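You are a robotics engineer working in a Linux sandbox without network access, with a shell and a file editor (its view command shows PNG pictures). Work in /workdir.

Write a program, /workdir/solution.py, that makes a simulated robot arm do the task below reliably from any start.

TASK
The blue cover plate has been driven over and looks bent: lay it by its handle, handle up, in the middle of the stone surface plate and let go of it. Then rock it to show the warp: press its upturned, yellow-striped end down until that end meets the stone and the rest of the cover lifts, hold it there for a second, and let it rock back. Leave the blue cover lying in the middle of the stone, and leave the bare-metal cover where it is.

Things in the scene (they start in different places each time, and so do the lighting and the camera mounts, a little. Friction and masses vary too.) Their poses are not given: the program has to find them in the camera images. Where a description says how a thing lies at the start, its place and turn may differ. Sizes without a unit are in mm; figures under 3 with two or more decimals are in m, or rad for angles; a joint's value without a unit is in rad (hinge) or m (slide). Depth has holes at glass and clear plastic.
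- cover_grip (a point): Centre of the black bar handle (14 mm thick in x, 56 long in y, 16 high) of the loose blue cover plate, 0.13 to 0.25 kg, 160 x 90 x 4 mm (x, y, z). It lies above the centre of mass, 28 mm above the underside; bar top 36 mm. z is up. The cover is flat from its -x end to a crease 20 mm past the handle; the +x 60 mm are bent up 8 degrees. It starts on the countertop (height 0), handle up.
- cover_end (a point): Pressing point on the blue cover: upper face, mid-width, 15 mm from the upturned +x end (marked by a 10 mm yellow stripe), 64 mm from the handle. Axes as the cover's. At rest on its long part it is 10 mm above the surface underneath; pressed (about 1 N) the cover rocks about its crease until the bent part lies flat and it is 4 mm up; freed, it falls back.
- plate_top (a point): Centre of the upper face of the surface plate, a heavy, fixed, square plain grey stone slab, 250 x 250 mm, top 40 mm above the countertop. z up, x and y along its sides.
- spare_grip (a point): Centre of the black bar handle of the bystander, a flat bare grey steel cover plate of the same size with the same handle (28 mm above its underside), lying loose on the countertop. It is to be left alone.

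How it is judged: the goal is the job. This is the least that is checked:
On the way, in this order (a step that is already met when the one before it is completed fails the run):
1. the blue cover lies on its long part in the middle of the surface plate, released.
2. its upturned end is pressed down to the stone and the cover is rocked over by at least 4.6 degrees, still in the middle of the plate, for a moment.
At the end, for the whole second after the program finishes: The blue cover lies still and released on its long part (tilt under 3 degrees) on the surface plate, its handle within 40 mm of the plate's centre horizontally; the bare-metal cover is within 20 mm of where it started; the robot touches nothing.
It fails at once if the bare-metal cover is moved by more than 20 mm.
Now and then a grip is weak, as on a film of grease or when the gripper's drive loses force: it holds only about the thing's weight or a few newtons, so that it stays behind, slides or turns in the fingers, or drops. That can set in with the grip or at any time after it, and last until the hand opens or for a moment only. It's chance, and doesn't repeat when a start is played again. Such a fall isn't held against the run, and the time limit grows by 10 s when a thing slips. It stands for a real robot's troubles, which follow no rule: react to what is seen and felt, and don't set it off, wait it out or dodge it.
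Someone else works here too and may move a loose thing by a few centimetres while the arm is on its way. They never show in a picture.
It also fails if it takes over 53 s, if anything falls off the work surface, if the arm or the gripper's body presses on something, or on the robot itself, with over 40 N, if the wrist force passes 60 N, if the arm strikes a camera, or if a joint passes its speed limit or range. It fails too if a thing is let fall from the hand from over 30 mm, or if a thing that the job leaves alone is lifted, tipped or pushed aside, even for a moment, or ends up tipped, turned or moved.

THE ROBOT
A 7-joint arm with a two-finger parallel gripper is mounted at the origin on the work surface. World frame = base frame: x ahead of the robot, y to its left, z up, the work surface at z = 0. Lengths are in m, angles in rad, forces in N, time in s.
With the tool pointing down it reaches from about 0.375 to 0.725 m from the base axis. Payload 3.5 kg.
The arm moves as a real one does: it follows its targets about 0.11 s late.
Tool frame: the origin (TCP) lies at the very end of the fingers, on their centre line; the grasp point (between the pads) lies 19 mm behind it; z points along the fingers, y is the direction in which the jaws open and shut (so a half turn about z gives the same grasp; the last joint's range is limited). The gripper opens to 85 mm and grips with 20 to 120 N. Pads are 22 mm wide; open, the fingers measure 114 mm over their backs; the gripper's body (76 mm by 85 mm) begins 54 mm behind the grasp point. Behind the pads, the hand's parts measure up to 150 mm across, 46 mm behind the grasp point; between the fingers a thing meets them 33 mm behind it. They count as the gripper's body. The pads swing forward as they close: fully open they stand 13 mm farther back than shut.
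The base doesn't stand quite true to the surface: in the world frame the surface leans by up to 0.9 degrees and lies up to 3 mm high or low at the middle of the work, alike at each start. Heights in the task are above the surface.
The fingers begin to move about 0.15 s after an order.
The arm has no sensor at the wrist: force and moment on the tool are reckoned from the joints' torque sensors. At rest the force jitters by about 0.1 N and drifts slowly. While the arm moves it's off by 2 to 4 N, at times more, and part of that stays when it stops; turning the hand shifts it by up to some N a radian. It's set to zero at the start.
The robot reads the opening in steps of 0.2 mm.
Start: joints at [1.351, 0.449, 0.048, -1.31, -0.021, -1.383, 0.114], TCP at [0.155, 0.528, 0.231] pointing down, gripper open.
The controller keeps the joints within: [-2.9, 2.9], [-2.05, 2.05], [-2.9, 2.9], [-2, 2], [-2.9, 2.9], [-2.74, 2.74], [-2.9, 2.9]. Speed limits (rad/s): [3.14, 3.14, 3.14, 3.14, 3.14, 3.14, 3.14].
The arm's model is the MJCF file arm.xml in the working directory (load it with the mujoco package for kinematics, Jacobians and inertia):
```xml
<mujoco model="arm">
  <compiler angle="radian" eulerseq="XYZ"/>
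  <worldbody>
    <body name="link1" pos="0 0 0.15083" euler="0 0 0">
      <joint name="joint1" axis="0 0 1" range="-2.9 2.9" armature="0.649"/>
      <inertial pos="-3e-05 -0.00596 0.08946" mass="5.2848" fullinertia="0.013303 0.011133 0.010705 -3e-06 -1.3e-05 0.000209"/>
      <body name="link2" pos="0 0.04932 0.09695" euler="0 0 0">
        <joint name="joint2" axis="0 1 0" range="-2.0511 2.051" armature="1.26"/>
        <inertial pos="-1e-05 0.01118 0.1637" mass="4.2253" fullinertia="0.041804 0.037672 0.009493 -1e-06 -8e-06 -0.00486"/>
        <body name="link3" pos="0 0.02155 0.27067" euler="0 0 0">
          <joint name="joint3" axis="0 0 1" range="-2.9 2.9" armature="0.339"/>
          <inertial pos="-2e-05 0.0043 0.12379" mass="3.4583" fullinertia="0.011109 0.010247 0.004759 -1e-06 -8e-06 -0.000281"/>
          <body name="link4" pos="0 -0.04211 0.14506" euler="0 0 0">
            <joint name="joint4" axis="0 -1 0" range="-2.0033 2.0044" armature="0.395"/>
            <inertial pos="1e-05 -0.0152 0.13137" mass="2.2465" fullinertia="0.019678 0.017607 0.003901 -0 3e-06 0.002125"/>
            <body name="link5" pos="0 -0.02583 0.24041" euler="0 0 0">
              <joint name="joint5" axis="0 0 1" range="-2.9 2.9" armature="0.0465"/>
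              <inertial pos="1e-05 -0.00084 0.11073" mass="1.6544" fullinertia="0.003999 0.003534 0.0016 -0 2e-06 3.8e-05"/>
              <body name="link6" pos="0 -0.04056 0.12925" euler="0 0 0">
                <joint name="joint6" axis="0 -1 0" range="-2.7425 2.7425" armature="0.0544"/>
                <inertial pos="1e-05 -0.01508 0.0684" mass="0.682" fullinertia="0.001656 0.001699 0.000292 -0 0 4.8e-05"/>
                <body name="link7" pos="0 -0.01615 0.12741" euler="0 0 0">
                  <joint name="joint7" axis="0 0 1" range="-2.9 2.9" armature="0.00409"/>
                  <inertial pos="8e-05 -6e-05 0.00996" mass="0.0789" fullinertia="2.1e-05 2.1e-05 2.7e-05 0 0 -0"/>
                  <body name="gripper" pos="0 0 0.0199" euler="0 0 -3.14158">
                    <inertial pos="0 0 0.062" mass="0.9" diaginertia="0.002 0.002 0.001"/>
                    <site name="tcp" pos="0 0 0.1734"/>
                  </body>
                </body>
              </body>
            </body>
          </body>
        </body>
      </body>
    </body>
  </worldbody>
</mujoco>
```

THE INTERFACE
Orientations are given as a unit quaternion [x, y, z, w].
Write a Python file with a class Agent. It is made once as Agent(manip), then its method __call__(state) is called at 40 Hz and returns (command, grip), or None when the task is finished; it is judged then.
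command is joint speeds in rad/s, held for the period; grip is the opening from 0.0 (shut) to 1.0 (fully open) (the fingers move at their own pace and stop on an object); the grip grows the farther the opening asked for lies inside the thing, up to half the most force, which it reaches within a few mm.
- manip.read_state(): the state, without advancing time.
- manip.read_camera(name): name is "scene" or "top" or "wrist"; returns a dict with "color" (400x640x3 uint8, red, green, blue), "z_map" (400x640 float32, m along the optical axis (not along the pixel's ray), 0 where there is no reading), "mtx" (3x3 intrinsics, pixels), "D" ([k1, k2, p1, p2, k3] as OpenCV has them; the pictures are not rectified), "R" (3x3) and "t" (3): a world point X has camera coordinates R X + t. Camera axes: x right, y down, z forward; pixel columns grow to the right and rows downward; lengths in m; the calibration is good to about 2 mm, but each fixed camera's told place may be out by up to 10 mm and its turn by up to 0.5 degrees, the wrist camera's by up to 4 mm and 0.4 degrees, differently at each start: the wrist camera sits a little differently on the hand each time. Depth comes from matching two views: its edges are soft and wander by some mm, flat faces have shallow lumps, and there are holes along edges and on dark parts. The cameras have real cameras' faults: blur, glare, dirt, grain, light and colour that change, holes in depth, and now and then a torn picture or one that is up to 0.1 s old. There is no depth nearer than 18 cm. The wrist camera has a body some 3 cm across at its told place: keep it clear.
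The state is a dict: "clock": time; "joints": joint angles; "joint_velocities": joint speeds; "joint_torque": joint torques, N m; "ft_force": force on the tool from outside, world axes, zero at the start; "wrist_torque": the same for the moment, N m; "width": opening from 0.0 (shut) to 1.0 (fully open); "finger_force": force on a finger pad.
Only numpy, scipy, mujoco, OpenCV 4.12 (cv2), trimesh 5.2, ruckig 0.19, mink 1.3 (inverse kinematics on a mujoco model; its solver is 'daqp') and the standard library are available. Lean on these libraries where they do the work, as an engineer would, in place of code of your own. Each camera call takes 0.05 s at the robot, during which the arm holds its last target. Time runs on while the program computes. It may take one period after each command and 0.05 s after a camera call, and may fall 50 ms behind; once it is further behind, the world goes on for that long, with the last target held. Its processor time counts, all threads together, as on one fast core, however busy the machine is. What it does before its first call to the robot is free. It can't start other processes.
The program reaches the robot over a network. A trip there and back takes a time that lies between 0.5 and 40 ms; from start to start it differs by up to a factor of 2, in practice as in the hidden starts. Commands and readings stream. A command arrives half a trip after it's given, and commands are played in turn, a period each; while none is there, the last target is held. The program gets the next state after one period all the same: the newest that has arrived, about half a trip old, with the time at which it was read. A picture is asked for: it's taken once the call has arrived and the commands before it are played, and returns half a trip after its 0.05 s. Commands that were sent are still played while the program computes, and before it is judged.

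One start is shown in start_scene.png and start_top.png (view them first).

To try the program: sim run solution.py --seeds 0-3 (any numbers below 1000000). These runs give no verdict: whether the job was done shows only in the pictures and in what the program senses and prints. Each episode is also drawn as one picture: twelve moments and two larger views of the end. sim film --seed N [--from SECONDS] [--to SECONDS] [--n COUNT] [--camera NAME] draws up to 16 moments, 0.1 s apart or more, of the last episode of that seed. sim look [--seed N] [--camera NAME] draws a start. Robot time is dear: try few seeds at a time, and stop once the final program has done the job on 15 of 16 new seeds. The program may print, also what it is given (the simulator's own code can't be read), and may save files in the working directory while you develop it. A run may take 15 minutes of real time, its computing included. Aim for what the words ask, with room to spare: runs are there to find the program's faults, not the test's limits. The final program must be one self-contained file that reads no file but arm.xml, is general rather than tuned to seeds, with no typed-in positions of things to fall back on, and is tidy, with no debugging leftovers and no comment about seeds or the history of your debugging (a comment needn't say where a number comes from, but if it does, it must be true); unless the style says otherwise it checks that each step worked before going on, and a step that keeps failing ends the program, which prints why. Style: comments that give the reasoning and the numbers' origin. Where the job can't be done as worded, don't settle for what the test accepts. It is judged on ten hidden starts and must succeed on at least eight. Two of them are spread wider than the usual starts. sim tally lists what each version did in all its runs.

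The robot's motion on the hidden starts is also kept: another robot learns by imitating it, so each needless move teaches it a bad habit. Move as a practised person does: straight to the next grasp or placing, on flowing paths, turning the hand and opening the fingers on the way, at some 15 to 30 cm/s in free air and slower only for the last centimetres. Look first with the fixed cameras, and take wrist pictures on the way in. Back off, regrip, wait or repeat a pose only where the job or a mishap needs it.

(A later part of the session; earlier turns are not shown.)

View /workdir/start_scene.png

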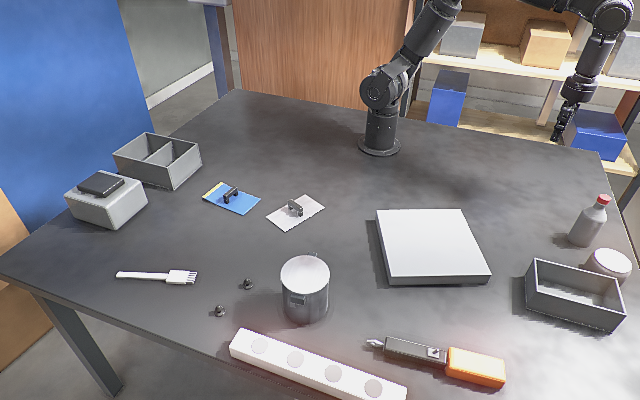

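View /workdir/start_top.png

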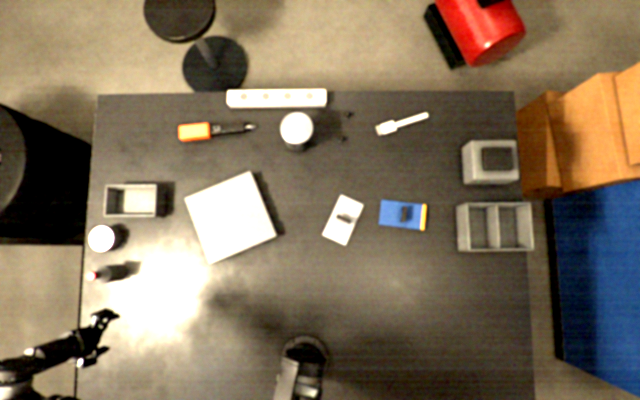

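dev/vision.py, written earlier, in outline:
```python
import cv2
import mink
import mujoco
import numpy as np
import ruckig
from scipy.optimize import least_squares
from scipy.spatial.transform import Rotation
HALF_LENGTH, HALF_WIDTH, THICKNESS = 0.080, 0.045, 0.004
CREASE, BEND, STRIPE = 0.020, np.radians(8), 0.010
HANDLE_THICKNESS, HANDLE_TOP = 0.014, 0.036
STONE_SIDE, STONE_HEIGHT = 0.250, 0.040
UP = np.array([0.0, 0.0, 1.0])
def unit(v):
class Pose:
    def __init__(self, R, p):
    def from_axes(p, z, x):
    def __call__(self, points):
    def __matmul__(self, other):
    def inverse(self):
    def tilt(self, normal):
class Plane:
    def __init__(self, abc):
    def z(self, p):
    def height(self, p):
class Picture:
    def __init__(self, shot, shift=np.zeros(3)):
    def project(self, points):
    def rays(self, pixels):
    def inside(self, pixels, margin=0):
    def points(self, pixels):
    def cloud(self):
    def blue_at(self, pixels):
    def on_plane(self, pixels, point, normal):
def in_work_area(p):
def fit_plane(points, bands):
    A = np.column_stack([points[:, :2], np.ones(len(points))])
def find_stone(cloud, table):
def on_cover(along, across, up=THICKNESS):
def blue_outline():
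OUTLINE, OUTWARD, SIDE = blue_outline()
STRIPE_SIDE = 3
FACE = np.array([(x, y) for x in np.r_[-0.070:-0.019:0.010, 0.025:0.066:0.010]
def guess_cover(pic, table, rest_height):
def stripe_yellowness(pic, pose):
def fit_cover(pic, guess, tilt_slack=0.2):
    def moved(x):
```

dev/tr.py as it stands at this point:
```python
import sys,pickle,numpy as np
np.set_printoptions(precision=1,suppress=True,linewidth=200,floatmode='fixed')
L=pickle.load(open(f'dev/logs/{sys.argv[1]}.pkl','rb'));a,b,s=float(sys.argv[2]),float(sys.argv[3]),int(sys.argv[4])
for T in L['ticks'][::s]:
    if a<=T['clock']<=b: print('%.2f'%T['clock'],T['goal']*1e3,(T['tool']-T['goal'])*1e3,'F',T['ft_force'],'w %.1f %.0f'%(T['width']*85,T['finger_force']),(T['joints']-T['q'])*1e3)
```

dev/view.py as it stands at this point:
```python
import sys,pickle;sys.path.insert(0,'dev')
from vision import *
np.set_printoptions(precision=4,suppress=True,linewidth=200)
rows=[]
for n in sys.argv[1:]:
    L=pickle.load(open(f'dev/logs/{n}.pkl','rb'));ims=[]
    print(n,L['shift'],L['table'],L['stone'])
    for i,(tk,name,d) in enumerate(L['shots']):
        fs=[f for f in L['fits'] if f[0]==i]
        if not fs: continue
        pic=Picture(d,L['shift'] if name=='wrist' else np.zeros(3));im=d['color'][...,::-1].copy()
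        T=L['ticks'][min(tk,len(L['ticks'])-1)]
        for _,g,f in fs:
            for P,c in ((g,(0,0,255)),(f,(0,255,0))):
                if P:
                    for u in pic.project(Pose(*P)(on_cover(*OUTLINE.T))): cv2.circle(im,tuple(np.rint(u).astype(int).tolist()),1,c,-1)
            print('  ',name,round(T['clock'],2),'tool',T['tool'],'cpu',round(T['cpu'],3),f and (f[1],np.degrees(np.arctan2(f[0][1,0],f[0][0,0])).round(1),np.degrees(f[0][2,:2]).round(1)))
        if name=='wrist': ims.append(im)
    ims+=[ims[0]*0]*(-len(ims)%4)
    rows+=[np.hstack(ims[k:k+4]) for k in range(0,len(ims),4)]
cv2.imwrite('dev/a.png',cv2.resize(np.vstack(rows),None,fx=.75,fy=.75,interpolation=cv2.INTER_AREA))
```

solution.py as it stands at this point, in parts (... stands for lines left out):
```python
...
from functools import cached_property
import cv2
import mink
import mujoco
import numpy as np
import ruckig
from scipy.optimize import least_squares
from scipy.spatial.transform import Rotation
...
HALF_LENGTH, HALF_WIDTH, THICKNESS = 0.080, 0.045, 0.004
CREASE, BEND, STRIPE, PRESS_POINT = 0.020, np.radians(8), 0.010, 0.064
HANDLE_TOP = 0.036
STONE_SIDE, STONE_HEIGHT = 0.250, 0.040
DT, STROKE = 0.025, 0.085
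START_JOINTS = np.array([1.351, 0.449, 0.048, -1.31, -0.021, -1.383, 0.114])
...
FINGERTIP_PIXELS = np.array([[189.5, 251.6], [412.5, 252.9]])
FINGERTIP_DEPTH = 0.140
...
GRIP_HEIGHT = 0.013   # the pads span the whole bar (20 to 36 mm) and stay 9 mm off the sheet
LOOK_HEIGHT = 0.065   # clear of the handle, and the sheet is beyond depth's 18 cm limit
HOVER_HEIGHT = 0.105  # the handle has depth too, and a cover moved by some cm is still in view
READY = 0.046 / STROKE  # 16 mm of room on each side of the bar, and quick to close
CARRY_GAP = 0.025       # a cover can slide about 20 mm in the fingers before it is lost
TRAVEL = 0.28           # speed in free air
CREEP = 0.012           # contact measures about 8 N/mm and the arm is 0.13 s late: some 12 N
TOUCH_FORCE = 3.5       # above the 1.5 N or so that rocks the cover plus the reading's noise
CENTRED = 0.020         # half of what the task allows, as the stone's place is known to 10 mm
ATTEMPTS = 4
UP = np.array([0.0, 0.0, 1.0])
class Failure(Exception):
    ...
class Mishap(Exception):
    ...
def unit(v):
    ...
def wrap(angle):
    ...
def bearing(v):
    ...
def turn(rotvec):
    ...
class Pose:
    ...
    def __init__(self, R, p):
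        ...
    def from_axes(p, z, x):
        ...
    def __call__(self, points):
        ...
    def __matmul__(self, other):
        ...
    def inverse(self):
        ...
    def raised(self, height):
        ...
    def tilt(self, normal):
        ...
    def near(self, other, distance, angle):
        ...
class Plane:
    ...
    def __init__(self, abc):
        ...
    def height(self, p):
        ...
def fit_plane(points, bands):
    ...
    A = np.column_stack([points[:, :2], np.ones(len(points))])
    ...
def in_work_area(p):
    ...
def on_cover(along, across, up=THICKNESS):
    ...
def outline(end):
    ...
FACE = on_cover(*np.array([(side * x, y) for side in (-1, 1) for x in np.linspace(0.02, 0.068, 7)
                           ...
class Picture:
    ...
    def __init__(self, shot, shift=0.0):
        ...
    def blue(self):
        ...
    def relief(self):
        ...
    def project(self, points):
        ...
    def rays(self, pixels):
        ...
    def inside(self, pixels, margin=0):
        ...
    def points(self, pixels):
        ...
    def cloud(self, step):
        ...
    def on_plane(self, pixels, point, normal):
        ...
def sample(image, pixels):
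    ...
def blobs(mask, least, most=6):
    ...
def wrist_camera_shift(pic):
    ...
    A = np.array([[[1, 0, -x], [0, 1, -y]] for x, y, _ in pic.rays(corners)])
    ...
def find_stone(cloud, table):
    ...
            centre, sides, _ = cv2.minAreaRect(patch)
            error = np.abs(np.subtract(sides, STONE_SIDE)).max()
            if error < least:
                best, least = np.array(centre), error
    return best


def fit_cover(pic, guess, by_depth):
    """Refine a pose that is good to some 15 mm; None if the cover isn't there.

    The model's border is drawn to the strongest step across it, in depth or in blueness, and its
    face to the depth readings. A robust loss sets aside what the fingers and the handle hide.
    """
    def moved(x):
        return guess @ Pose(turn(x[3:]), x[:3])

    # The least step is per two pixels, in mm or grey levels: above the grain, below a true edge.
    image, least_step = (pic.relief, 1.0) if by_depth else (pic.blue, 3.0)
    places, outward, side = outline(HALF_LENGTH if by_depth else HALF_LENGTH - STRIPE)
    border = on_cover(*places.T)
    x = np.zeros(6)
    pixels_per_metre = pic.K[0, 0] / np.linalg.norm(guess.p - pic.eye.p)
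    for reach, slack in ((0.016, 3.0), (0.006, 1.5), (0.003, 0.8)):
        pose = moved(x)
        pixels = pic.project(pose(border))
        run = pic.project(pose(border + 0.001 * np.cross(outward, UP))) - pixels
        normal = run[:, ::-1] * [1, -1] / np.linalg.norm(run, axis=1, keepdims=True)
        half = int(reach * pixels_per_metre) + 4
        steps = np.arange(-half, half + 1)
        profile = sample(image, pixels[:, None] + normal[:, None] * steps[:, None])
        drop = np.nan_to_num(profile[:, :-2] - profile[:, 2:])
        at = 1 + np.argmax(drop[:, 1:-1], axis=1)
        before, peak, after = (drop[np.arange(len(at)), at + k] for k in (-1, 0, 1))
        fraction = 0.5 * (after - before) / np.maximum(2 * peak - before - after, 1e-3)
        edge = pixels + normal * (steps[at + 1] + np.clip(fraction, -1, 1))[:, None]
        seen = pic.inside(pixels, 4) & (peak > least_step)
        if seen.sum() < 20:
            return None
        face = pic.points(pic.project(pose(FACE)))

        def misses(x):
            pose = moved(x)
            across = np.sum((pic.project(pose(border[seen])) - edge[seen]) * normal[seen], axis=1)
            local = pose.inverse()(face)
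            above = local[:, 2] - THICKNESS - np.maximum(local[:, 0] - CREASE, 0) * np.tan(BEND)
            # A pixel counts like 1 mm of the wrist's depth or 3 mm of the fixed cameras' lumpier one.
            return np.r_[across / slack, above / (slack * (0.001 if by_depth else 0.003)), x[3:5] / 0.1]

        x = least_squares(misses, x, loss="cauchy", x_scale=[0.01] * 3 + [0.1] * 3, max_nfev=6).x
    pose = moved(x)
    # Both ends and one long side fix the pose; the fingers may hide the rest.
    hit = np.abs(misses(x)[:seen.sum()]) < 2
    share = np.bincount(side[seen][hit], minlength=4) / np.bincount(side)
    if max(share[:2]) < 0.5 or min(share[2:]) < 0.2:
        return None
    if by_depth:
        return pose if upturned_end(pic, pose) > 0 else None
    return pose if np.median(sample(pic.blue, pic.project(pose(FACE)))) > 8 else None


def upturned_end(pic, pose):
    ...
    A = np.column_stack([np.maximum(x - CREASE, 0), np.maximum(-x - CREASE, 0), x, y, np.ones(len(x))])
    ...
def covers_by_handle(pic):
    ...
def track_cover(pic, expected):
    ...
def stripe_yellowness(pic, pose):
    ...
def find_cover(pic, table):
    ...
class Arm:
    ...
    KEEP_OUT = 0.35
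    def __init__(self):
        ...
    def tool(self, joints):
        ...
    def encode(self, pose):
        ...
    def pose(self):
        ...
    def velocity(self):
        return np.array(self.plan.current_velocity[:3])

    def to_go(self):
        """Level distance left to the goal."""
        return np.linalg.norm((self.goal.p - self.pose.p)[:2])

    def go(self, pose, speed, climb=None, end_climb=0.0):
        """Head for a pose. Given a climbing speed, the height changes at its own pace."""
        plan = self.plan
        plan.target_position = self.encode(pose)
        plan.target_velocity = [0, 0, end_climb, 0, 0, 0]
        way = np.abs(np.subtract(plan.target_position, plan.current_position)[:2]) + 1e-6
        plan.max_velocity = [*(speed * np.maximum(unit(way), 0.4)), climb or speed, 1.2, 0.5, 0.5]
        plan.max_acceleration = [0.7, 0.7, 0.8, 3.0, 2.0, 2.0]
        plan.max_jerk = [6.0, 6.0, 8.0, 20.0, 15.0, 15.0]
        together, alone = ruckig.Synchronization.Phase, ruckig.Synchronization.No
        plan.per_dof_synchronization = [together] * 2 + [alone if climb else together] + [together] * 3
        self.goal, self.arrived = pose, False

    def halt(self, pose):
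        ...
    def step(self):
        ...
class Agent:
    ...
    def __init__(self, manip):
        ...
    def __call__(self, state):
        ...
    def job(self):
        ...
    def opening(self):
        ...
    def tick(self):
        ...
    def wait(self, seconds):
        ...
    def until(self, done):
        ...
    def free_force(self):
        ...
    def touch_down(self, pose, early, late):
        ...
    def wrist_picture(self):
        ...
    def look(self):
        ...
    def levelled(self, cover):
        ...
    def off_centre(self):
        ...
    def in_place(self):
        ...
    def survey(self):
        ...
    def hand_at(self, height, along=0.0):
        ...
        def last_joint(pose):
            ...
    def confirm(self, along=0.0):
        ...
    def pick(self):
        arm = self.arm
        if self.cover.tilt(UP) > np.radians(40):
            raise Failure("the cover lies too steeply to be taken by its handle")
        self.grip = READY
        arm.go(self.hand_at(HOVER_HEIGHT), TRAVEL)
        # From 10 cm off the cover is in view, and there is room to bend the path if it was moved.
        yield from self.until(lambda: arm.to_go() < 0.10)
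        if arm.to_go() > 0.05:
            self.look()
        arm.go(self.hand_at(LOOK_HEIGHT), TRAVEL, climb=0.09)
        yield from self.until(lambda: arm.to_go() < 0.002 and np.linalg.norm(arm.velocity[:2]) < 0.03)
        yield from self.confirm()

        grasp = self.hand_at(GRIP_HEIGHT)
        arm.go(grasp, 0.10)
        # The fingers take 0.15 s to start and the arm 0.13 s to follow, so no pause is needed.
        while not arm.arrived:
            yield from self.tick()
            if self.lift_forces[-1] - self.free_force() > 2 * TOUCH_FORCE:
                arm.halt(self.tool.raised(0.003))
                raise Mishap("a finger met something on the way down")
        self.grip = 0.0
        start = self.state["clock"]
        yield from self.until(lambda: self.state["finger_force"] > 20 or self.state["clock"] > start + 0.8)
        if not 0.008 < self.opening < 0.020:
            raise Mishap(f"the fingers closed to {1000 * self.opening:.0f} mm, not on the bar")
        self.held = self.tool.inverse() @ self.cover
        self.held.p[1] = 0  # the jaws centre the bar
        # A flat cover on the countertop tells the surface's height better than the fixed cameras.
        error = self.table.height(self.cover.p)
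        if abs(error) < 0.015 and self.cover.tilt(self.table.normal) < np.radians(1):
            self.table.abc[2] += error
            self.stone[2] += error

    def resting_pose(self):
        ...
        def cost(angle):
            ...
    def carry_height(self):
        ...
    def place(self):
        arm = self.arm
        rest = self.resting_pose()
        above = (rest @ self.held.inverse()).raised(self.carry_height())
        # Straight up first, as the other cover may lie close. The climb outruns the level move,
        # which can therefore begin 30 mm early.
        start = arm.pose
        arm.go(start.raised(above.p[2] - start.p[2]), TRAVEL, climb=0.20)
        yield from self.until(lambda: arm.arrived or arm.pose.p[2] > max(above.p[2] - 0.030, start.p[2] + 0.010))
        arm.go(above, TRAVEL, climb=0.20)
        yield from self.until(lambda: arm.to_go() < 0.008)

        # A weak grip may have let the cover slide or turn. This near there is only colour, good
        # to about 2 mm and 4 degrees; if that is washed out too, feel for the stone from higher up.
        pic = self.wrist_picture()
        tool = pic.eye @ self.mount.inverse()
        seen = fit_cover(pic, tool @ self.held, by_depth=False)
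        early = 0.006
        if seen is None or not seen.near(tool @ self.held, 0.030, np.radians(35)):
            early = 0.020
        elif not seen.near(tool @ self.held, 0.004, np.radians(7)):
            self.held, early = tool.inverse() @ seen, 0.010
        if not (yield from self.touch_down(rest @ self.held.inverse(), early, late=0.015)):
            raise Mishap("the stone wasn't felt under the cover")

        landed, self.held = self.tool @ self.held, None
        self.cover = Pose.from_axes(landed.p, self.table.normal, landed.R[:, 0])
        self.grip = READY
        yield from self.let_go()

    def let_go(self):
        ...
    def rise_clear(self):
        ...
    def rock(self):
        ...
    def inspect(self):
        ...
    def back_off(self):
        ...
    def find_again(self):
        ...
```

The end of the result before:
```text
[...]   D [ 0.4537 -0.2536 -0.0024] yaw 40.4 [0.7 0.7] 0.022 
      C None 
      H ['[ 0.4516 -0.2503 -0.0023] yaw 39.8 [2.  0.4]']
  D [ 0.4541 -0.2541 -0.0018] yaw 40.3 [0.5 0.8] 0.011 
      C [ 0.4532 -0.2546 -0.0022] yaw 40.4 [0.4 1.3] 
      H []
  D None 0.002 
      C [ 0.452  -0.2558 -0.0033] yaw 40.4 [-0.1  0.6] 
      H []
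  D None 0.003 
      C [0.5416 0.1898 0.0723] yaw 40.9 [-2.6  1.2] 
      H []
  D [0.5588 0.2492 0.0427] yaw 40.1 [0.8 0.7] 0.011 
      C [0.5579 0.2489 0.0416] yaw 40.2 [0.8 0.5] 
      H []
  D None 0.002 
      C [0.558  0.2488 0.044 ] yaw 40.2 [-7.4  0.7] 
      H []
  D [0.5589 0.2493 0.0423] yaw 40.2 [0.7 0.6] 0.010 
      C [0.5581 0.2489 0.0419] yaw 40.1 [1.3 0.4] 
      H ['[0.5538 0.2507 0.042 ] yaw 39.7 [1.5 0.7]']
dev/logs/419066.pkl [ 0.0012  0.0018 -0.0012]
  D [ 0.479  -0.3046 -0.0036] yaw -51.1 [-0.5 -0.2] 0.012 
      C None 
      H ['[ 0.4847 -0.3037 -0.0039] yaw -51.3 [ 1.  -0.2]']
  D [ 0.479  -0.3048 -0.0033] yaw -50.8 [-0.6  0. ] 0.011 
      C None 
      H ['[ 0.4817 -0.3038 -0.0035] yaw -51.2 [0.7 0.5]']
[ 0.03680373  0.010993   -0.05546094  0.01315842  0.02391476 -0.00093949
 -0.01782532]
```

```bash
cd /workdir; python - <<'E'
s=open('solution.py').read()
s=s.replace("""        yield from self.until(lambda: arm.to_go() < 0.002 and np.linalg.norm(arm.velocity[:2]) < 0.03)
""","""        yield from self.until(arm.lined_up)
""")
s=s.replace("""    def go(self, pose, speed""","""    def lined_up(self):
        \"\"\"Straight above the goal, turned to match it, and hardly moving sideways any more.\"\"\"
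        return (self.to_go() < 0.002 and np.linalg.norm(self.velocity[:2]) < 0.03
                and self.pose.near(self.goal, np.inf, np.radians(2)))

    def go(self, pose, speed""")
open('solution.py','w').write(s)
E
mkdir -p dev/old; mv dev/logs/* dev/old; sed -i 's/^from vision import/sys.path.insert(0,".")\nfrom solution import/; s/on_cover(\*OUTLINE.T)/on_cover(*outline(HALF_LENGTH)[0].T)/' dev/view.py
cat > dev/run.sh <<'E'
cat solution.py dev/log.py > dev/try.py; sim run dev/try.py --seeds $1 | grep -v 'drawn, picture' | sed 's/(forces smoothed.*limit)//'
E
sh dev/run.sh 0-5
```

```text
seed 0: ran (15.78 s)
  peaks : {'wrist_N': 11.07, 'joint_speed': 0.26}
  printed:
    Pressed to 4.5 mm above the stone; the cover was seen tipped by 7.1 degrees.
    Done: the cover was rocked and lies 1 mm from the stone's centre.
    log 445302
seed 1: ran (15.74 s)
  peaks : {'wrist_N': 16.04, 'joint_speed': 0.23}
  printed:
    Pressed to 4.5 mm above the stone; the cover was seen tipped by 7.7 degrees.
    Done: the cover was rocked and lies 0 mm from the stone's centre.
    log 445256
seed 2: ran (15.57 s)
  peaks : {'wrist_N': 8.68, 'joint_speed': 0.26}; upsets: ['cover was moved 19 mm at 2.9 s']
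  printed:
    Pressed to 3.5 mm above the stone; the cover was seen tipped by 8.1 degrees.
    Done: the cover was rocked and lies 1 mm from the stone's centre.
    log 445264
seed 3: ran (15.18 s)
  peaks : {'wrist_N': 8.29, 'joint_speed': 0.26}; upsets: ['cover was moved 25 mm at 2.6 s']
  printed:
    Pressed to 4.3 mm above the stone; the cover was seen tipped by 6.8 degrees.
    Done: the cover was rocked and lies 2 mm from the stone's centre.
    log 445306
seed 4: ran (15.66 s)
  peaks : {'wrist_N': 10.65, 'joint_speed': 0.26}
  printed:
    Pressed to 3.7 mm above the stone; the cover was seen tipped by 7.0 degrees.
    Done: the cover was rocked and lies 1 mm from the stone's centre.
    log 446615
seed 5: ran (14.38 s)
  peaks : {'wrist_N': 11.02, 'joint_speed': 0.23}
  printed:
    Pressed to 5.1 mm above the stone; the cover was seen tipped by 7.4 degrees.
    Done: the cover was rocked and lies 1 mm from the stone's centre.
    log 446551
6 run
```

```bash
cd /workdir; ls pics; python dev/view.py 445302 446551 | sed 's/np.float64//g;s/array//g'; python dev/tr.py 445256 3 16 4 | cut -c1-90
```

View /workdir/dev/a.png

```text
film_12_0.png
film_12_1.png
film_12_2.png
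film_12_3.png
film_13_0.png
film_19_0.png
film_19_1.png
film_19_2.png
film_19_3.png
film_19_4.png
film_19_5.png
445302 [ 0.0012  0.0018 -0.0012] [-0.0061  0.0132  0.0038] [0.5879 0.1393 0.042 ]
   top 0.0 tool [0.1517 0.5286 0.2296] cpu 0.092 (([ 0.4829, -0.2995, -0.0013]), (-51.6), ([-0.1, -1.3]))
   scene 0.0 tool [0.1517 0.5286 0.2296] cpu 0.092 (([ 0.4737, -0.3019,  0.0041]), (-51.6), ([-1.3, -0.6]))
   wrist 3.23 tool [ 0.4379 -0.1887  0.1246] cpu 0.02 (([ 0.4794, -0.3044, -0.0039]), (-51.1), ([-0.5, -0. ]))
   wrist 4.0 tool [ 0.477  -0.298   0.0677] cpu 0.017 (([ 0.4791, -0.3047, -0.0032]), (-50.9), ([-0.5, -0.1]))
   wrist 7.66 tool [0.5772 0.1237 0.0885] cpu 0.018 (([0.5742, 0.1272, 0.0783]), (-49.1), ([ 5.9, -1.6]))
   wrist 9.88 tool [0.6178 0.1036 0.1134] cpu 0.018 (([0.5886, 0.1382, 0.0409]), (-51.9), ([-0.7,  0.5]))
   wrist 10.28 tool [0.6291 0.0895 0.1075] cpu 0.017 (([0.5887, 0.138 , 0.0411]), (-51.8), ([-0.8,  0.5]))
   wrist 12.68 tool [0.6283 0.0877 0.0447] cpu 0.019 (([0.5884, 0.1383, 0.0436]), (-51.7), ([-7.9, -0.1]))
   wrist 14.43 tool [0.6286 0.0879 0.1053] cpu 0.017 (([0.5885, 0.1383, 0.0411]), (-52.4), ([-0.8,  0.2]))
446551 [ 0.0009 -0.0039  0.0003] [-0.0039  0.0079  0.0009] [0.5193 0.1832 0.0403]
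   top 0.0 tool [0.1517 0.5286 0.2296] cpu 0.085 (([ 0.5104, -0.1398, -0.0054]), (82.1), ([-0.3,  0.6]))
   scene 0.0 tool [0.1517 0.5286 0.2296] cpu 0.085 (([ 0.5194, -0.1416,  0.0042]), (80.9), ([1.3, 1.5]))
   wrist 2.75 tool [ 0.4611 -0.0339  0.1257] cpu 0.02 (([ 0.5126, -0.1355, -0.0024]), (81.6), ([0.5, 0.2]))
   wrist 3.51 tool [ 0.5092 -0.1289  0.0695] cpu 0.014 (([ 0.5131, -0.1356, -0.0022]), (81.5), ([ 0.5, -0. ]))
   wrist 6.63 tool [0.5184 0.1643 0.0863] cpu 0.014 (([0.5185, 0.1663, 0.0732]), (81.9), ([-2. ,  0.9]))
   wrist 9.03 tool [0.5251 0.2352 0.1068] cpu 0.014 (([0.5196, 0.1845, 0.0409]), (81.3), ([0.5, 0.2]))
   wrist 11.33 tool [0.5292 0.248  0.0464] cpu 0.015 (([0.5194, 0.1839, 0.0437]), (81.3), ([-7. ,  0.5]))
   wrist 13.03 tool [0.5294 0.2481 0.1044] cpu 0.013 (([0.5195, 0.1841, 0.0408]), (81.9), ([0.5, 0.1]))
3.06 [ 492.9 -148.6  115.8] [-14.3  30.7   6.2] F [-3.2  1.3  0.7] w 46.0 0 [ 65.1 -53.3  
3.16 [ 504.7 -173.6  111.5] [-14.5  30.8   6.3] F [-2.4  0.1 -0.3] w 46.0 0 [ 61.3 -55.8  
3.26 [ 516.7 -198.5  107.2] [-14.6  30.9   6.3] F [-3.0  1.0 -0.1] w 46.0 0 [ 57.7 -58.3  
3.41 [ 527.8 -222.5  101.6] [-14.5  21.7   6.7] F [-3.6 -0.4  1.3] w 46.0 0 [ 38.9 -50.3 -
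3.51 [ 535.3 -242.1   92.8] [-10.3  26.6  11.0] F [-2.6  4.1  0.1] w 46.0 0 [ 43.8 -53.0  
3.61 [ 542.0 -260.3   83.8] [-8.3 23.1 12.0] F [-3.2  1.5 -0.4] w 46.0 0 [ 38.4 -50.9  -9.
3.71 [ 548.8 -276.6   74.8] [-8.6 20.3 12.1] F [-2.9  2.0 -0.6] w 46.0 0 [ 32.1 -50.0  -9.
3.81 [ 555.4 -286.8   66.1] [-8.8 13.0 11.8] F [-4.1  2.0 -0.4] w 46.0 0 [ 19.1 -43.9  -8.
3.91 [ 558.7 -290.2   61.7] [-6.4  3.9  7.4] F [-3.3  0.8  0.7] w 46.0 0 [  6.0 -24.8  -6.
4.06 [ 558.8 -290.3   61.4] [-1.5 -0.4  1.4] F [-4.0  1.6 -0.6] w 46.0 0 [ 0.5 -3.5 -3.9 -
4.16 [ 558.8 -290.2   57.5] [-0.3 -0.1  4.6] F [-3.9  1.7 -0.4] w 46.0 0 [ 1.4 -5.3 -3.2  
4.26 [ 558.8 -290.1   48.2] [ 0.9  1.3 11.6] F [-3.9  1.0  1.0] w 46.0 0 [  3.9 -12.0  -2.
4.36 [ 558.7 -290.0   38.2] [ 2.5  1.8 13.2] F [-4.1  1.9 -0.9] w 46.0 0 [  5.0 -14.1  -1.
4.46 [ 558.7 -290.0   28.2] [ 1.4  1.1 12.7] F [-3.4  0.5  0.5] w 46.0 0 [  3.5 -14.1  -2.
4.56 [ 558.7 -289.9   18.2] [ 0.8  0.6 12.3] F [-3.3  1.8 -0.1] w 46.0 0 [  2.4 -14.3  -1.
4.66 [ 558.7 -289.8   11.2] [0.4 0.3 9.2] F [-3.9  1.1  0.1] w 46.0 0 [  1.7 -11.0  -1.6  
4.76 [ 558.7 -289.7   10.1] [-0.0  0.3  2.6] F [-3.4  1.6  0.3] w 46.0 0 [ 1.2 -2.7 -1.3  
4.86 [ 558.7 -289.7   10.1] [0.0 0.2 0.3] F [-2.9  1.4  1.0] w 46.0 0 [ 1.0  0.1 -1.2  0.8
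4.96 [ 558.7 -289.7   10.1] [0.2 0.1 0.1] F [-3.1  1.1  1.1] w 43.6 0 [ 1.0  0.3 -1.1  0.7
5.06 [ 558.7 -289.7   10.1] [ 0.1  0.1 -0.1] F [-3.1  1.2  1.3] w 29.0 0 [ 0.9  0.5 -1.0  
5.16 [ 558.7 -289.7   10.1] [-0.0 -0.0 -0.2] F [-3.9 -1.6  2.1] w 14.1 0 [ 0.9  0.6 -1.0  
5.26 [ 558.7 -289.7   11.4] [-0.0  0.1 -1.4] F [-2.9  2.5 10.4] w 12.7 63 [ 1.0  2.4 -1.0 
5.36 [ 558.7 -289.7   19.4] [-0.0  0.1 -9.3] F [-3.3  1.1  2.0] w 12.7 62 [ 1.0 12.5 -0.9 
5.46 [ 558.7 -289.7   35.3] [ -2.2   1.4 -21.1] F [-3.7  1.1 -3.5] w 12.7 62 [  0.8  25.9 
5.56 [ 558.7 -289.7   55.1] [ -3.1   1.7 -25.9] F [-3.8  1.4 -2.9] w 12.7 62 [  0.8  30.4 
5.66 [ 559.1 -289.3   73.6] [ -2.1   0.5 -24.6] F [-3.7  1.8 -2.4] w 12.7 62 [  0.1  26.7 
5.76 [ 561.8 -284.5   85.3] [ -3.3  -4.7 -17.3] F [-3.0  0.7 -1.5] w 12.7 62 [ -8.0  17.5 
5.86 [ 564.7 -272.9   89.3] [ -5.4 -15.5  -7.8] F [-3.7  0.3 -1.9] w 12.7 62 [-25.7  13.4 
5.96 [ 567.8 -254.2   89.4] [ -5.1 -24.5  -1.3] F [-4.3  1.0 -1.8] w 12.7 62 [-39.4  15.2 
6.06 [ 570.8 -229.0   89.4] [ -4.1 -30.9   0.1] F [-2.5  0.5 -2.4] w 12.7 62 [-50.1  19.6 
6.16 [ 573.8 -201.3   89.4] [ -3.5 -33.4  -0.0] F [-4.2  0.6 -2.7] w 12.7 62 [-55.8  20.3 
6.26 [ 576.9 -173.5   89.4] [ -2.9 -32.9   0.0] F [-4.1  1.4 -2.4] w 12.7 62 [-56.4  17.5 
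6.36 [ 579.9 -145.7   89.4] [ -2.4 -31.3   0.1] F [-3.5  0.9 -2.2] w 12.7 62 [-54.2  14.1 
6.46 [ 582.9 -117.9   89.4] [ -2.2 -30.2   0.1] F [-3.1  0.3 -2.9] w 12.7 62 [-52.6  10.7 
6.56 [585.9 -90.1  89.4] [ -2.5 -30.5   0.2] F [-2.8  2.1 -2.7] w 12.7 62 [-52.7   7.2   1
6.66 [588.9 -62.3  89.4] [ -2.7 -30.9   0.3] F [-4.1  1.2 -2.0] w 12.7 62 [-52.5   3.8  -0
6.76 [591.8 -34.5  89.4] [ -3.0 -31.3   0.3] F [-3.6 -0.3 -1.7] w 12.7 62 [-52.2   0.4  -1
6.86 [594.8  -6.6  89.4] [ -3.3 -31.2   0.2] F [-2.3  1.0 -2.2] w 12.7 62 [-51.6  -3.4  -2
6.96 [597.7  21.2  89.4] [ -4.5 -31.2   0.8] F [-2.8  0.9 -1.6] w 12.7 62 [-50.8  -9.5  -2
7.06 [600.6  49.0  89.4] [ -4.6 -31.3   1.7] F [-3.1 -0.2 -2.1] w 12.7 62 [-49.9 -14.5  -2
7.16 [603.5  76.8  89.4] [ -4.7 -31.3   1.8] F [-4.1  1.2 -3.1] w 12.7 62 [-48.7 -18.2  -2
7.26 [606.4 104.6  89.4] [ -4.8 -31.4   1.9] F [-3.4  0.8 -2.3] w 12.7 62 [-47.5 -21.8  -2
7.36 [609.3 131.6  89.4] [ -4.9 -30.6   1.9] F [-4.0 -0.0 -1.8] w 12.7 62 [-44.8 -25.0  -2
7.46 [612.1 153.4  89.4] [ -5.0 -25.2   1.9] F [-4.0  1.2 -2.4] w 12.7 62 [-35.8 -25.8  -2
7.56 [615.1 168.2  89.4] [ -4.6 -16.5   1.8] F [-3.3  1.1 -1.9] w 12.7 62 [-22.9 -23.7  -0
7.71 [617.6 176.0  88.8] [-3.3 -3.9  1.9] F [-3.3  2.4 -1.9] w 12.7 62 [ -5.4 -14.0   0.9 
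7.81 [618.2 177.7  83.0] [-1.9 -1.5  6.8] F [-3.1  1.2 -1.1] w 12.7 62 [ -2.7 -13.0   2.4 
7.91 [618.7 177.7  73.1] [-1.5  0.9 11.7] F [-4.0  1.0 -2.1] w 12.7 62 [ -0.3 -14.5   4.0 
8.01 [619.1 177.7  65.4] [-0.1  0.6 11.2] F [-2.7  1.1 -1.6] w 12.7 62 [ -0.4 -12.5   3.3 
8.11 [619.4 177.7  63.2] [0.3 0.4 4.5] F [-3.3  1.2 -2.1] w 12.7 62 [-0.7 -5.4  2.5  3.5 -
8.21 [619.4 177.7  62.0] [0.3 0.1 1.9] F [-3.1  1.8 -1.7] w 12.7 62 [-0.8 -2.1  2.0  2.0 -
8.31 [619.4 177.7  60.8] [0.4 0.1 1.9] F [-3.6  1.2 -1.5] w 12.7 62 [-0.6 -2.0  1.5  1.9 -
8.41 [619.4 177.7  59.6] [0.3 0.2 1.8] F [-3.8  1.6 -1.6] w 12.7 62 [-0.4 -2.1  1.3  1.6 -
8.51 [619.4 177.7  58.4] [0.1 0.2 1.7] F [-3.8  1.2 -1.3] w 12.7 62 [-0.2 -2.0  1.1  1.5 -
8.61 [619.4 177.7  57.2] [0.1 0.2 1.7] F [-4.0  1.6 -1.4] w 12.7 62 [-0.1 -2.0  1.0  1.4 -
8.71 [619.4 177.7  56.0] [-0.0  0.2  1.6] F [-4.0  1.1 -1.4] w 12.7 62 [-0.0 -1.9  0.9  1.
8.81 [619.4 177.7  54.8] [-0.0  0.2  1.6] F [-3.9  1.8 -1.3] w 12.7 62 [ 0.0 -1.9  0.7  1.
8.91 [619.4 177.7  53.6] [-0.0  0.2  1.6] F [-4.3  1.2 -1.2] w 12.7 62 [ 0.1 -1.8  0.7  1.
9.01 [619.4 177.7  53.4] [-0.1  0.2  1.0] F [-4.5  2.3  5.1] w 12.7 63 [ 0.2 -1.1  0.6  0.
9.11 [619.4 177.7  53.4] [-0.1  0.2  1.0] F [-4.3  2.2  5.7] w 12.7 63 [ 0.4 -1.2  0.4  0.
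9.21 [619.4 177.7  53.4] [-0.1  0.2  1.0] F [-4.4  2.2  5.2] w 12.7 63 [ 0.4 -1.2  0.3  0.
9.31 [619.4 177.7  53.4] [-0.1  0.2  1.0] F [-4.3  2.5  6.5] w 12.7 63 [ 0.4 -1.2  0.3  0.
9.41 [619.4 177.7  54.0] [-0.4  0.1 -0.5] F [-4.0  1.4  0.4] w 26.0 0 [ 0.2  0.5  0.3 -0.6
9.51 [619.4 177.7  60.0] [-0.4 -0.1 -6.6] F [-3.8  1.1  0.5] w 40.8 0 [ 0.2  7.1  0.1 -6.1
9.61 [619.4 177.7  73.6] [ -1.8  -0.5 -18.5] F [-3.8  1.4 -0.7] w 46.0 0 [  0.3  19.5  -0.
9.71 [619.4 177.7  90.2] [ -2.2  -0.6 -22.4] F [-3.5  2.1 -0.8] w 46.0 0 [  0.5  22.7  -0.
9.81 [618.8 175.8 102.1] [ -0.3   1.8 -17.2] F [-4.0  1.1  0.3] w 46.0 0 [  2.9  19.0  -0.
9.91 [616.1 167.6 106.1] [ 2.6  9.8 -7.9] F [-4.4  2.1  0.2] w 40.1 0 [11.8 18.8  1.9 12.1
10.01 [611.4 153.0 105.5] [ 6.0 18.4 -0.0] F [-1.8  2.4  0.5] w 25.3 0 [ 21.9  22.3   4.7 
10.11 [605.9 136.3 105.5] [ 6.5 21.2  0.4] F [-3.7  1.7  0.5] w 10.4 0 [ 26.5  25.4   4.8 
10.21 [601.7 123.3 105.5] [ 5.6 17.2  0.4] F [-3.0  0.3 -1.2] w 0.2 0 [ 22.8  20.7   2.9  
10.37 [599.8 117.2 105.3] [1.0 0.6 0.8] F [-2.8 -1.0  0.1] w 0.0 0 [  2.7   5.3  -1.8  11.
10.47 [599.7 116.5 101.1] [0.2 0.1 4.5] F [-2.8  1.8  0.8] w 0.0 0 [  1.9  -2.1  -2.0   9.
10.57 [599.7 116.7  91.7] [-0.2  0.7 11.6] F [-3.6  2.4  0.6] w 0.0 0 [  3.2 -11.7  -2.4  
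10.67 [599.6 116.9  81.7] [ 0.3  0.7 14.3] F [-3.3  1.3  0.6] w 0.0 0 [  2.6 -15.7  -2.0  
10.77 [599.6 117.1  71.7] [ 0.0  0.7 13.6] F [-3.7  0.9  0.4] w 0.0 0 [  2.0 -15.3  -1.4  
10.87 [599.5 117.3  61.8] [-0.1  0.5 12.8] F [-2.7  1.6  0.8] w 0.0 0 [  1.4 -14.7  -1.1  
10.97 [599.5 117.5  55.0] [-0.1  0.3  9.3] F [-3.3  1.8  0.4] w 0.0 0 [  0.9 -10.8  -0.9  
11.07 [599.5 117.6  53.3] [-0.4  0.2  3.3] F [-2.8  1.5 -0.5] w 0.0 0 [ 0.7 -3.8 -0.8  3.0
11.17 [599.5 117.6  52.1] [-0.2  0.4  1.7] F [-3.0  0.8  0.1] w 0.0 0 [ 0.8 -1.9 -0.7  1.7
11.27 [599.5 117.6  50.9] [-0.0  0.3  1.7] F [-3.5  0.5 -0.2] w 0.0 0 [ 0.7 -1.9 -0.7  1.6
11.37 [599.5 117.6  49.7] [-0.0  0.2  1.8] F [-3.2  0.5  1.1] w 0.0 0 [ 0.7 -2.0 -0.6  1.6
11.47 [599.5 117.6  48.5] [-0.1  0.0  1.7] F [-3.3 -0.0  1.4] w 0.0 0 [ 0.6 -2.0 -0.6  1.4
11.57 [599.5 117.6  47.3] [-0.0 -0.1  1.7] F [-3.2  0.1  1.1] w 0.0 0 [ 0.4 -1.9 -0.6  1.4
11.67 [599.5 117.6  46.1] [-0.0 -0.0  1.6] F [-3.5 -0.5  0.9] w 0.0 0 [ 0.4 -1.9 -0.5  1.4
11.77 [599.5 117.6  44.9] [-0.0 -0.0  1.6] F [-3.4  0.2  0.3] w 0.0 0 [ 0.4 -1.8 -0.4  1.4
11.87 [599.5 117.6  43.7] [0.0 0.0 1.6] F [-3.8 -0.9  0.8] w 0.0 1 [ 0.5 -1.8 -0.4  1.3 -0
11.97 [599.5 117.6  44.1] [ 0.0 -0.0  1.0] F [-6.4 -0.4  9.6] w 0.0 5 [ 0.6 -1.0 -0.6  0.9
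12.07 [599.5 117.6  44.1] [0.0 0.0 1.0] F [-6.8 -1.1  9.6] w 0.0 5 [ 0.7 -1.0 -0.6  1.0 -0
12.17 [599.5 117.6  44.1] [ 0.0 -0.0  1.0] F [-6.7 -0.9 10.3] w 0.0 5 [ 0.8 -0.9 -0.6  1.0
12.27 [599.5 117.6  44.1] [0.0 0.0 0.9] F [-7.1 -0.8 11.0] w 0.0 6 [ 0.7 -0.9 -0.6  1.0 -0
12.37 [599.5 117.6  44.1] [0.0 0.0 0.9] F [-7.4 -0.8 11.6] w 0.0 6 [ 0.7 -0.9 -0.6  1.0 -0
12.47 [599.5 117.6  44.1] [0.0 0.0 0.9] F [-7.6 -0.8 12.3] w 0.0 6 [ 0.7 -0.9 -0.6  1.1 -0
12.57 [599.5 117.6  44.1] [0.0 0.0 0.9] F [-7.8 -0.8 12.7] w 0.0 6 [ 0.8 -0.9 -0.6  1.1 -0
12.72 [599.5 117.6  44.1] [0.0 0.0 0.9] F [-8.2 -0.7 13.4] w 0.0 7 [ 0.7 -0.8 -0.6  1.1 -0
12.82 [599.5 117.6  44.1] [0.0 0.0 0.9] F [-8.2 -0.7 13.6] w 0.0 7 [ 0.8 -0.8 -0.6  1.1 -0
12.92 [599.5 117.6  44.1] [0.0 0.0 0.9] F [-8.5 -0.7 14.0] w 0.0 7 [ 0.8 -0.8 -0.6  1.2 -0
13.02 [599.5 117.6  44.1] [0.0 0.0 0.9] F [-8.5 -0.8 14.2] w 0.0 7 [ 0.8 -0.8 -0.6  1.2 -0
13.12 [599.5 117.6  44.1] [0.0 0.0 0.9] F [-8.6 -0.8 14.5] w 0.0 7 [ 0.8 -0.8 -0.6  1.2 -0
13.22 [599.5 117.6  44.1] [0.0 0.0 0.9] F [-8.7 -0.9 14.8] w 0.0 7 [ 0.8 -0.8 -0.6  1.2 -0
13.32 [599.5 117.6  44.2] [0.0 0.0 0.7] F [-8.9 -0.7 15.0] w 0.0 7 [ 0.8 -0.5 -0.6  1.1 -0
13.42 [599.5 117.6  46.4] [ 0.0  0.0 -1.4] F [-9.0 -0.7 15.2] w 0.0 7 [ 0.8  2.1 -0.6 -0.6
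13.52 [599.5 117.6  48.9] [-0.0 -0.0 -3.9] F [-4.1 -0.0  9.2] w 0.0 4 [ 0.8  5.1 -0.5 -2.6
13.62 [599.5 117.6  51.4] [-0.0  0.0 -6.1] F [-3.2 -0.2  0.5] w 0.0 0 [ 0.4  7.5 -0.1 -4.8
13.72 [599.5 117.6  53.9] [-0.4  0.2 -6.0] F [-2.8  1.5  0.1] w -0.0 0 [ 0.6  7.3  0.2 -5.
13.82 [599.5 117.6  56.6] [-0.3  0.4 -5.0] F [-2.1  2.2 -0.5] w -0.0 0 [ 0.6  6.0  0.3 -4.
13.92 [599.5 117.6  63.2] [-0.5  0.3 -8.4] F [-3.8  1.9 -2.0] w 0.0 0 [ 0.6  9.8  0.2 -7.4
14.02 [599.5 117.6  77.2] [ -0.7   0.3 -16.0] F [-3.0  1.4 -1.2] w 0.0 0 [  0.8  18.1  -0.
14.12 [599.5 117.6  93.1] [ -0.4   0.3 -19.1] F [-3.3  1.5 -0.8] w 0.0 0 [  0.8  20.5  -0.
14.22 [599.5 117.6 103.5] [  0.2   0.3 -13.6] F [-2.4  1.7 -0.4] w 0.0 0 [  0.7  13.8  -0.
14.32 [599.5 117.6 106.4] [ 0.4  0.3 -4.7] F [-4.1  1.1 -0.1] w 0.0 0 [ 0.6  4.4 -0.3 -6.1
```

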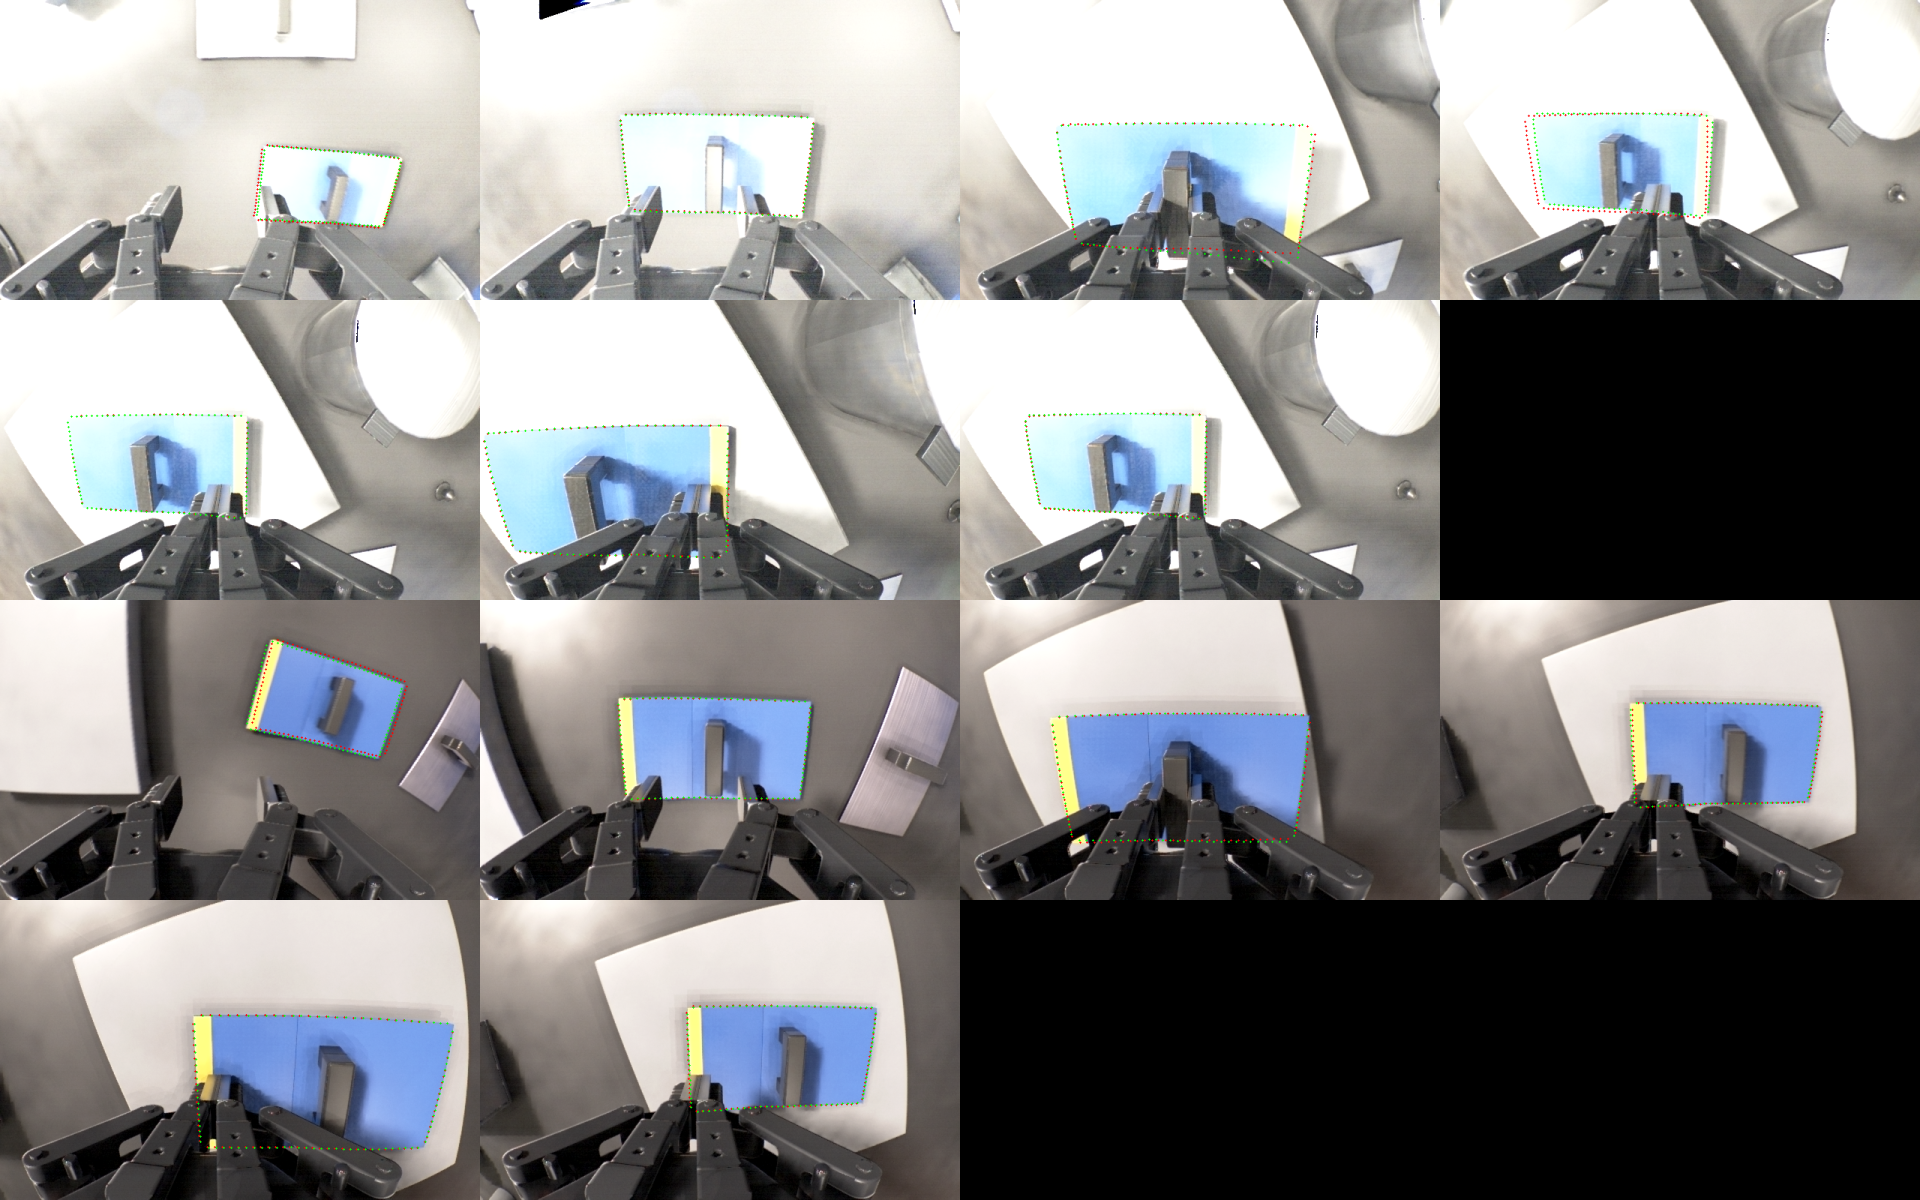

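```bash
cd /workdir; python - <<'E'
s=open('solution.py').read()
s=s.replace("def fit_cover(pic, guess, by_depth):","def fit_cover(pic, guess, by_depth, free=np.ones(6)):")
s=s.replace('''the handle hide.
    """
    def moved(x):
''','''the handle hide.
    `free` marks which of the cover's own three shifts and three turns may change.
    """
    def moved(x):
        x = x * free
''')
s=s.replace('''        # A weak grip may have let the cover slide or turn. This near there is only colour, good
        # to about 2 mm and 4 degrees; if that is washed out too, feel for the stone from higher up.
''','''        # A weak grip may have let the cover slide or turn, though only in the plane of the pads.
        # This near there is only colour; if that is washed out, feel for the stone from higher up.
''')
s=s.replace("fit_cover(pic, tool @ self.held, by_depth=False)","fit_cover(pic, tool @ self.held, by_depth=False, free=np.array([0, 1, 1, 1, 0, 0]))")
s=s.replace("0.004, np.radians(7)","0.004, np.radians(5)")
open('solution.py','w').write(s)
E
cat > dev/t3.py <<'E'
import sys,pickle,time,glob;sys.path.insert(0,'.')
from solution import *
np.set_printoptions(precision=1,suppress=True,linewidth=200)
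for n in sorted(glob.glob('dev/logs/*')):
    L=pickle.load(open(n,'rb'));sh=L['shift'];print(n[9:15],'shift',sh*1e3,end=' ')
    for i,(tk,name,d) in enumerate(L['shots']):
        fs=[f for f in L['fits'] if f[0]==i]
        T=L['ticks'][min(tk,len(L['ticks'])-1)]
        if name=='wrist' and fs and 8<T['width']*85<18:
            pic=Picture(d,sh);g=Pose(*fs[0][1]);f=fit_cover(pic,g,False,np.array([0,1,1,1,0,0]))
            if f: r=g.inverse()@f;print('inhand',r.p*1e3,np.degrees(Rotation.from_matrix(r.R).as_rotvec()),end=' ')
            else: print('inhand None',end=' ')
    print()
E
python dev/t3.py; sh dev/run.sh 6-13
```

```text
445256 shift [-3.   1.1 -0.3] inhand None 
445264 shift [0.5 2.3 1.6] inhand [ 0.   0.3 -1.4] [-0.5 -0.  -0. ] 
445302 shift [ 1.2  1.8 -1.2] inhand None 
445306 shift [-0.  -0.2 -2. ] inhand [-0.  -0.1 -0.4] [-0.6  0.  -0. ] 
446551 shift [ 0.9 -3.9  0.3] inhand [ 0.  -0.   0.4] [ 0.1 -0.   0. ] 
446615 shift [-0.2 -2.1  2.3] inhand [ 0.   0.2 -0.5] [-0.1 -0.   0. ] 
seed 6: ran (14.99 s)
  peaks : {'wrist_N': 12.61, 'joint_speed': 0.22}
  printed:
    Pressed to 4.2 mm above the stone; the cover was seen tipped by 9.9 degrees.
    Done: the cover was rocked and lies 2 mm from the stone's centre.
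    log 451664
seed 7: ran (18.01 s)
  peaks : {'wrist_N': 18.23, 'joint_speed': 0.27}
  printed:
    Pressed to 3.8 mm above the stone; the cover was seen tipped by 7.3 degrees.
    Done: the cover was rocked and lies 0 mm from the stone's centre.
    log 452120
seed 8: ran (14.01 s)
  peaks : {'wrist_N': 10.37, 'joint_speed': 0.23}; upsets: ['cover was moved 16 mm at 2.2 s']
  printed:
    Pressed to 4.3 mm above the stone; the cover was seen tipped by 5.8 degrees.
    Done: the cover was rocked and lies 1 mm from the stone's centre.
    log 451700
seed 9: ran (18.97 s)
  peaks : {'wrist_N': 11.41, 'joint_speed': 0.22}; upsets: ['cover was moved 22 mm at 2.5 s']
  printed:
    6.2 s: the cover slipped out of the fingers.
    Pressed to 4.0 mm above the stone; the cover was seen tipped by 7.4 degrees.
    Done: the cover was rocked and lies 1 mm from the stone's centre.
    log 453514
seed 10: ran (17.02 s)
  peaks : {'wrist_N': 9.6, 'joint_speed': 0.23}
  printed:
    Pressed to 3.9 mm above the stone; the cover was seen tipped by 7.6 degrees.
    Done: the cover was rocked and lies 1 mm from the stone's centre.
    log 454040
seed 11: ran (13.87 s)
  peaks : {'wrist_N': 8.87, 'joint_speed': 0.22}
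  printed:
    Pressed to 4.6 mm above the stone; the cover was seen tipped by 7.7 degrees.
    Done: the cover was rocked and lies 1 mm from the stone's centre.
    log 453666
seed 12: ran (17.57 s)
  peaks : {'wrist_N': 17.67, 'joint_speed': 0.24}
  printed:
    Pressed to 3.9 mm above the stone; the cover was seen tipped by 8.0 degrees.
    Done: the cover was rocked and lies 1 mm from the stone's centre.
    log 454538
seed 13: ran (17.44 s)
  peaks : {'wrist_N': 24.34, 'joint_speed': 0.25}; upsets: ['cover was moved 32 mm at 3.1 s']
  printed:
    log 455676
    Pressed to 4.9 mm above the stone; the cover was seen tipped by 8.2 degrees.
    Done: the cover was rocked and lies 0 mm from the stone's centre.
    log 455870
8 run
```

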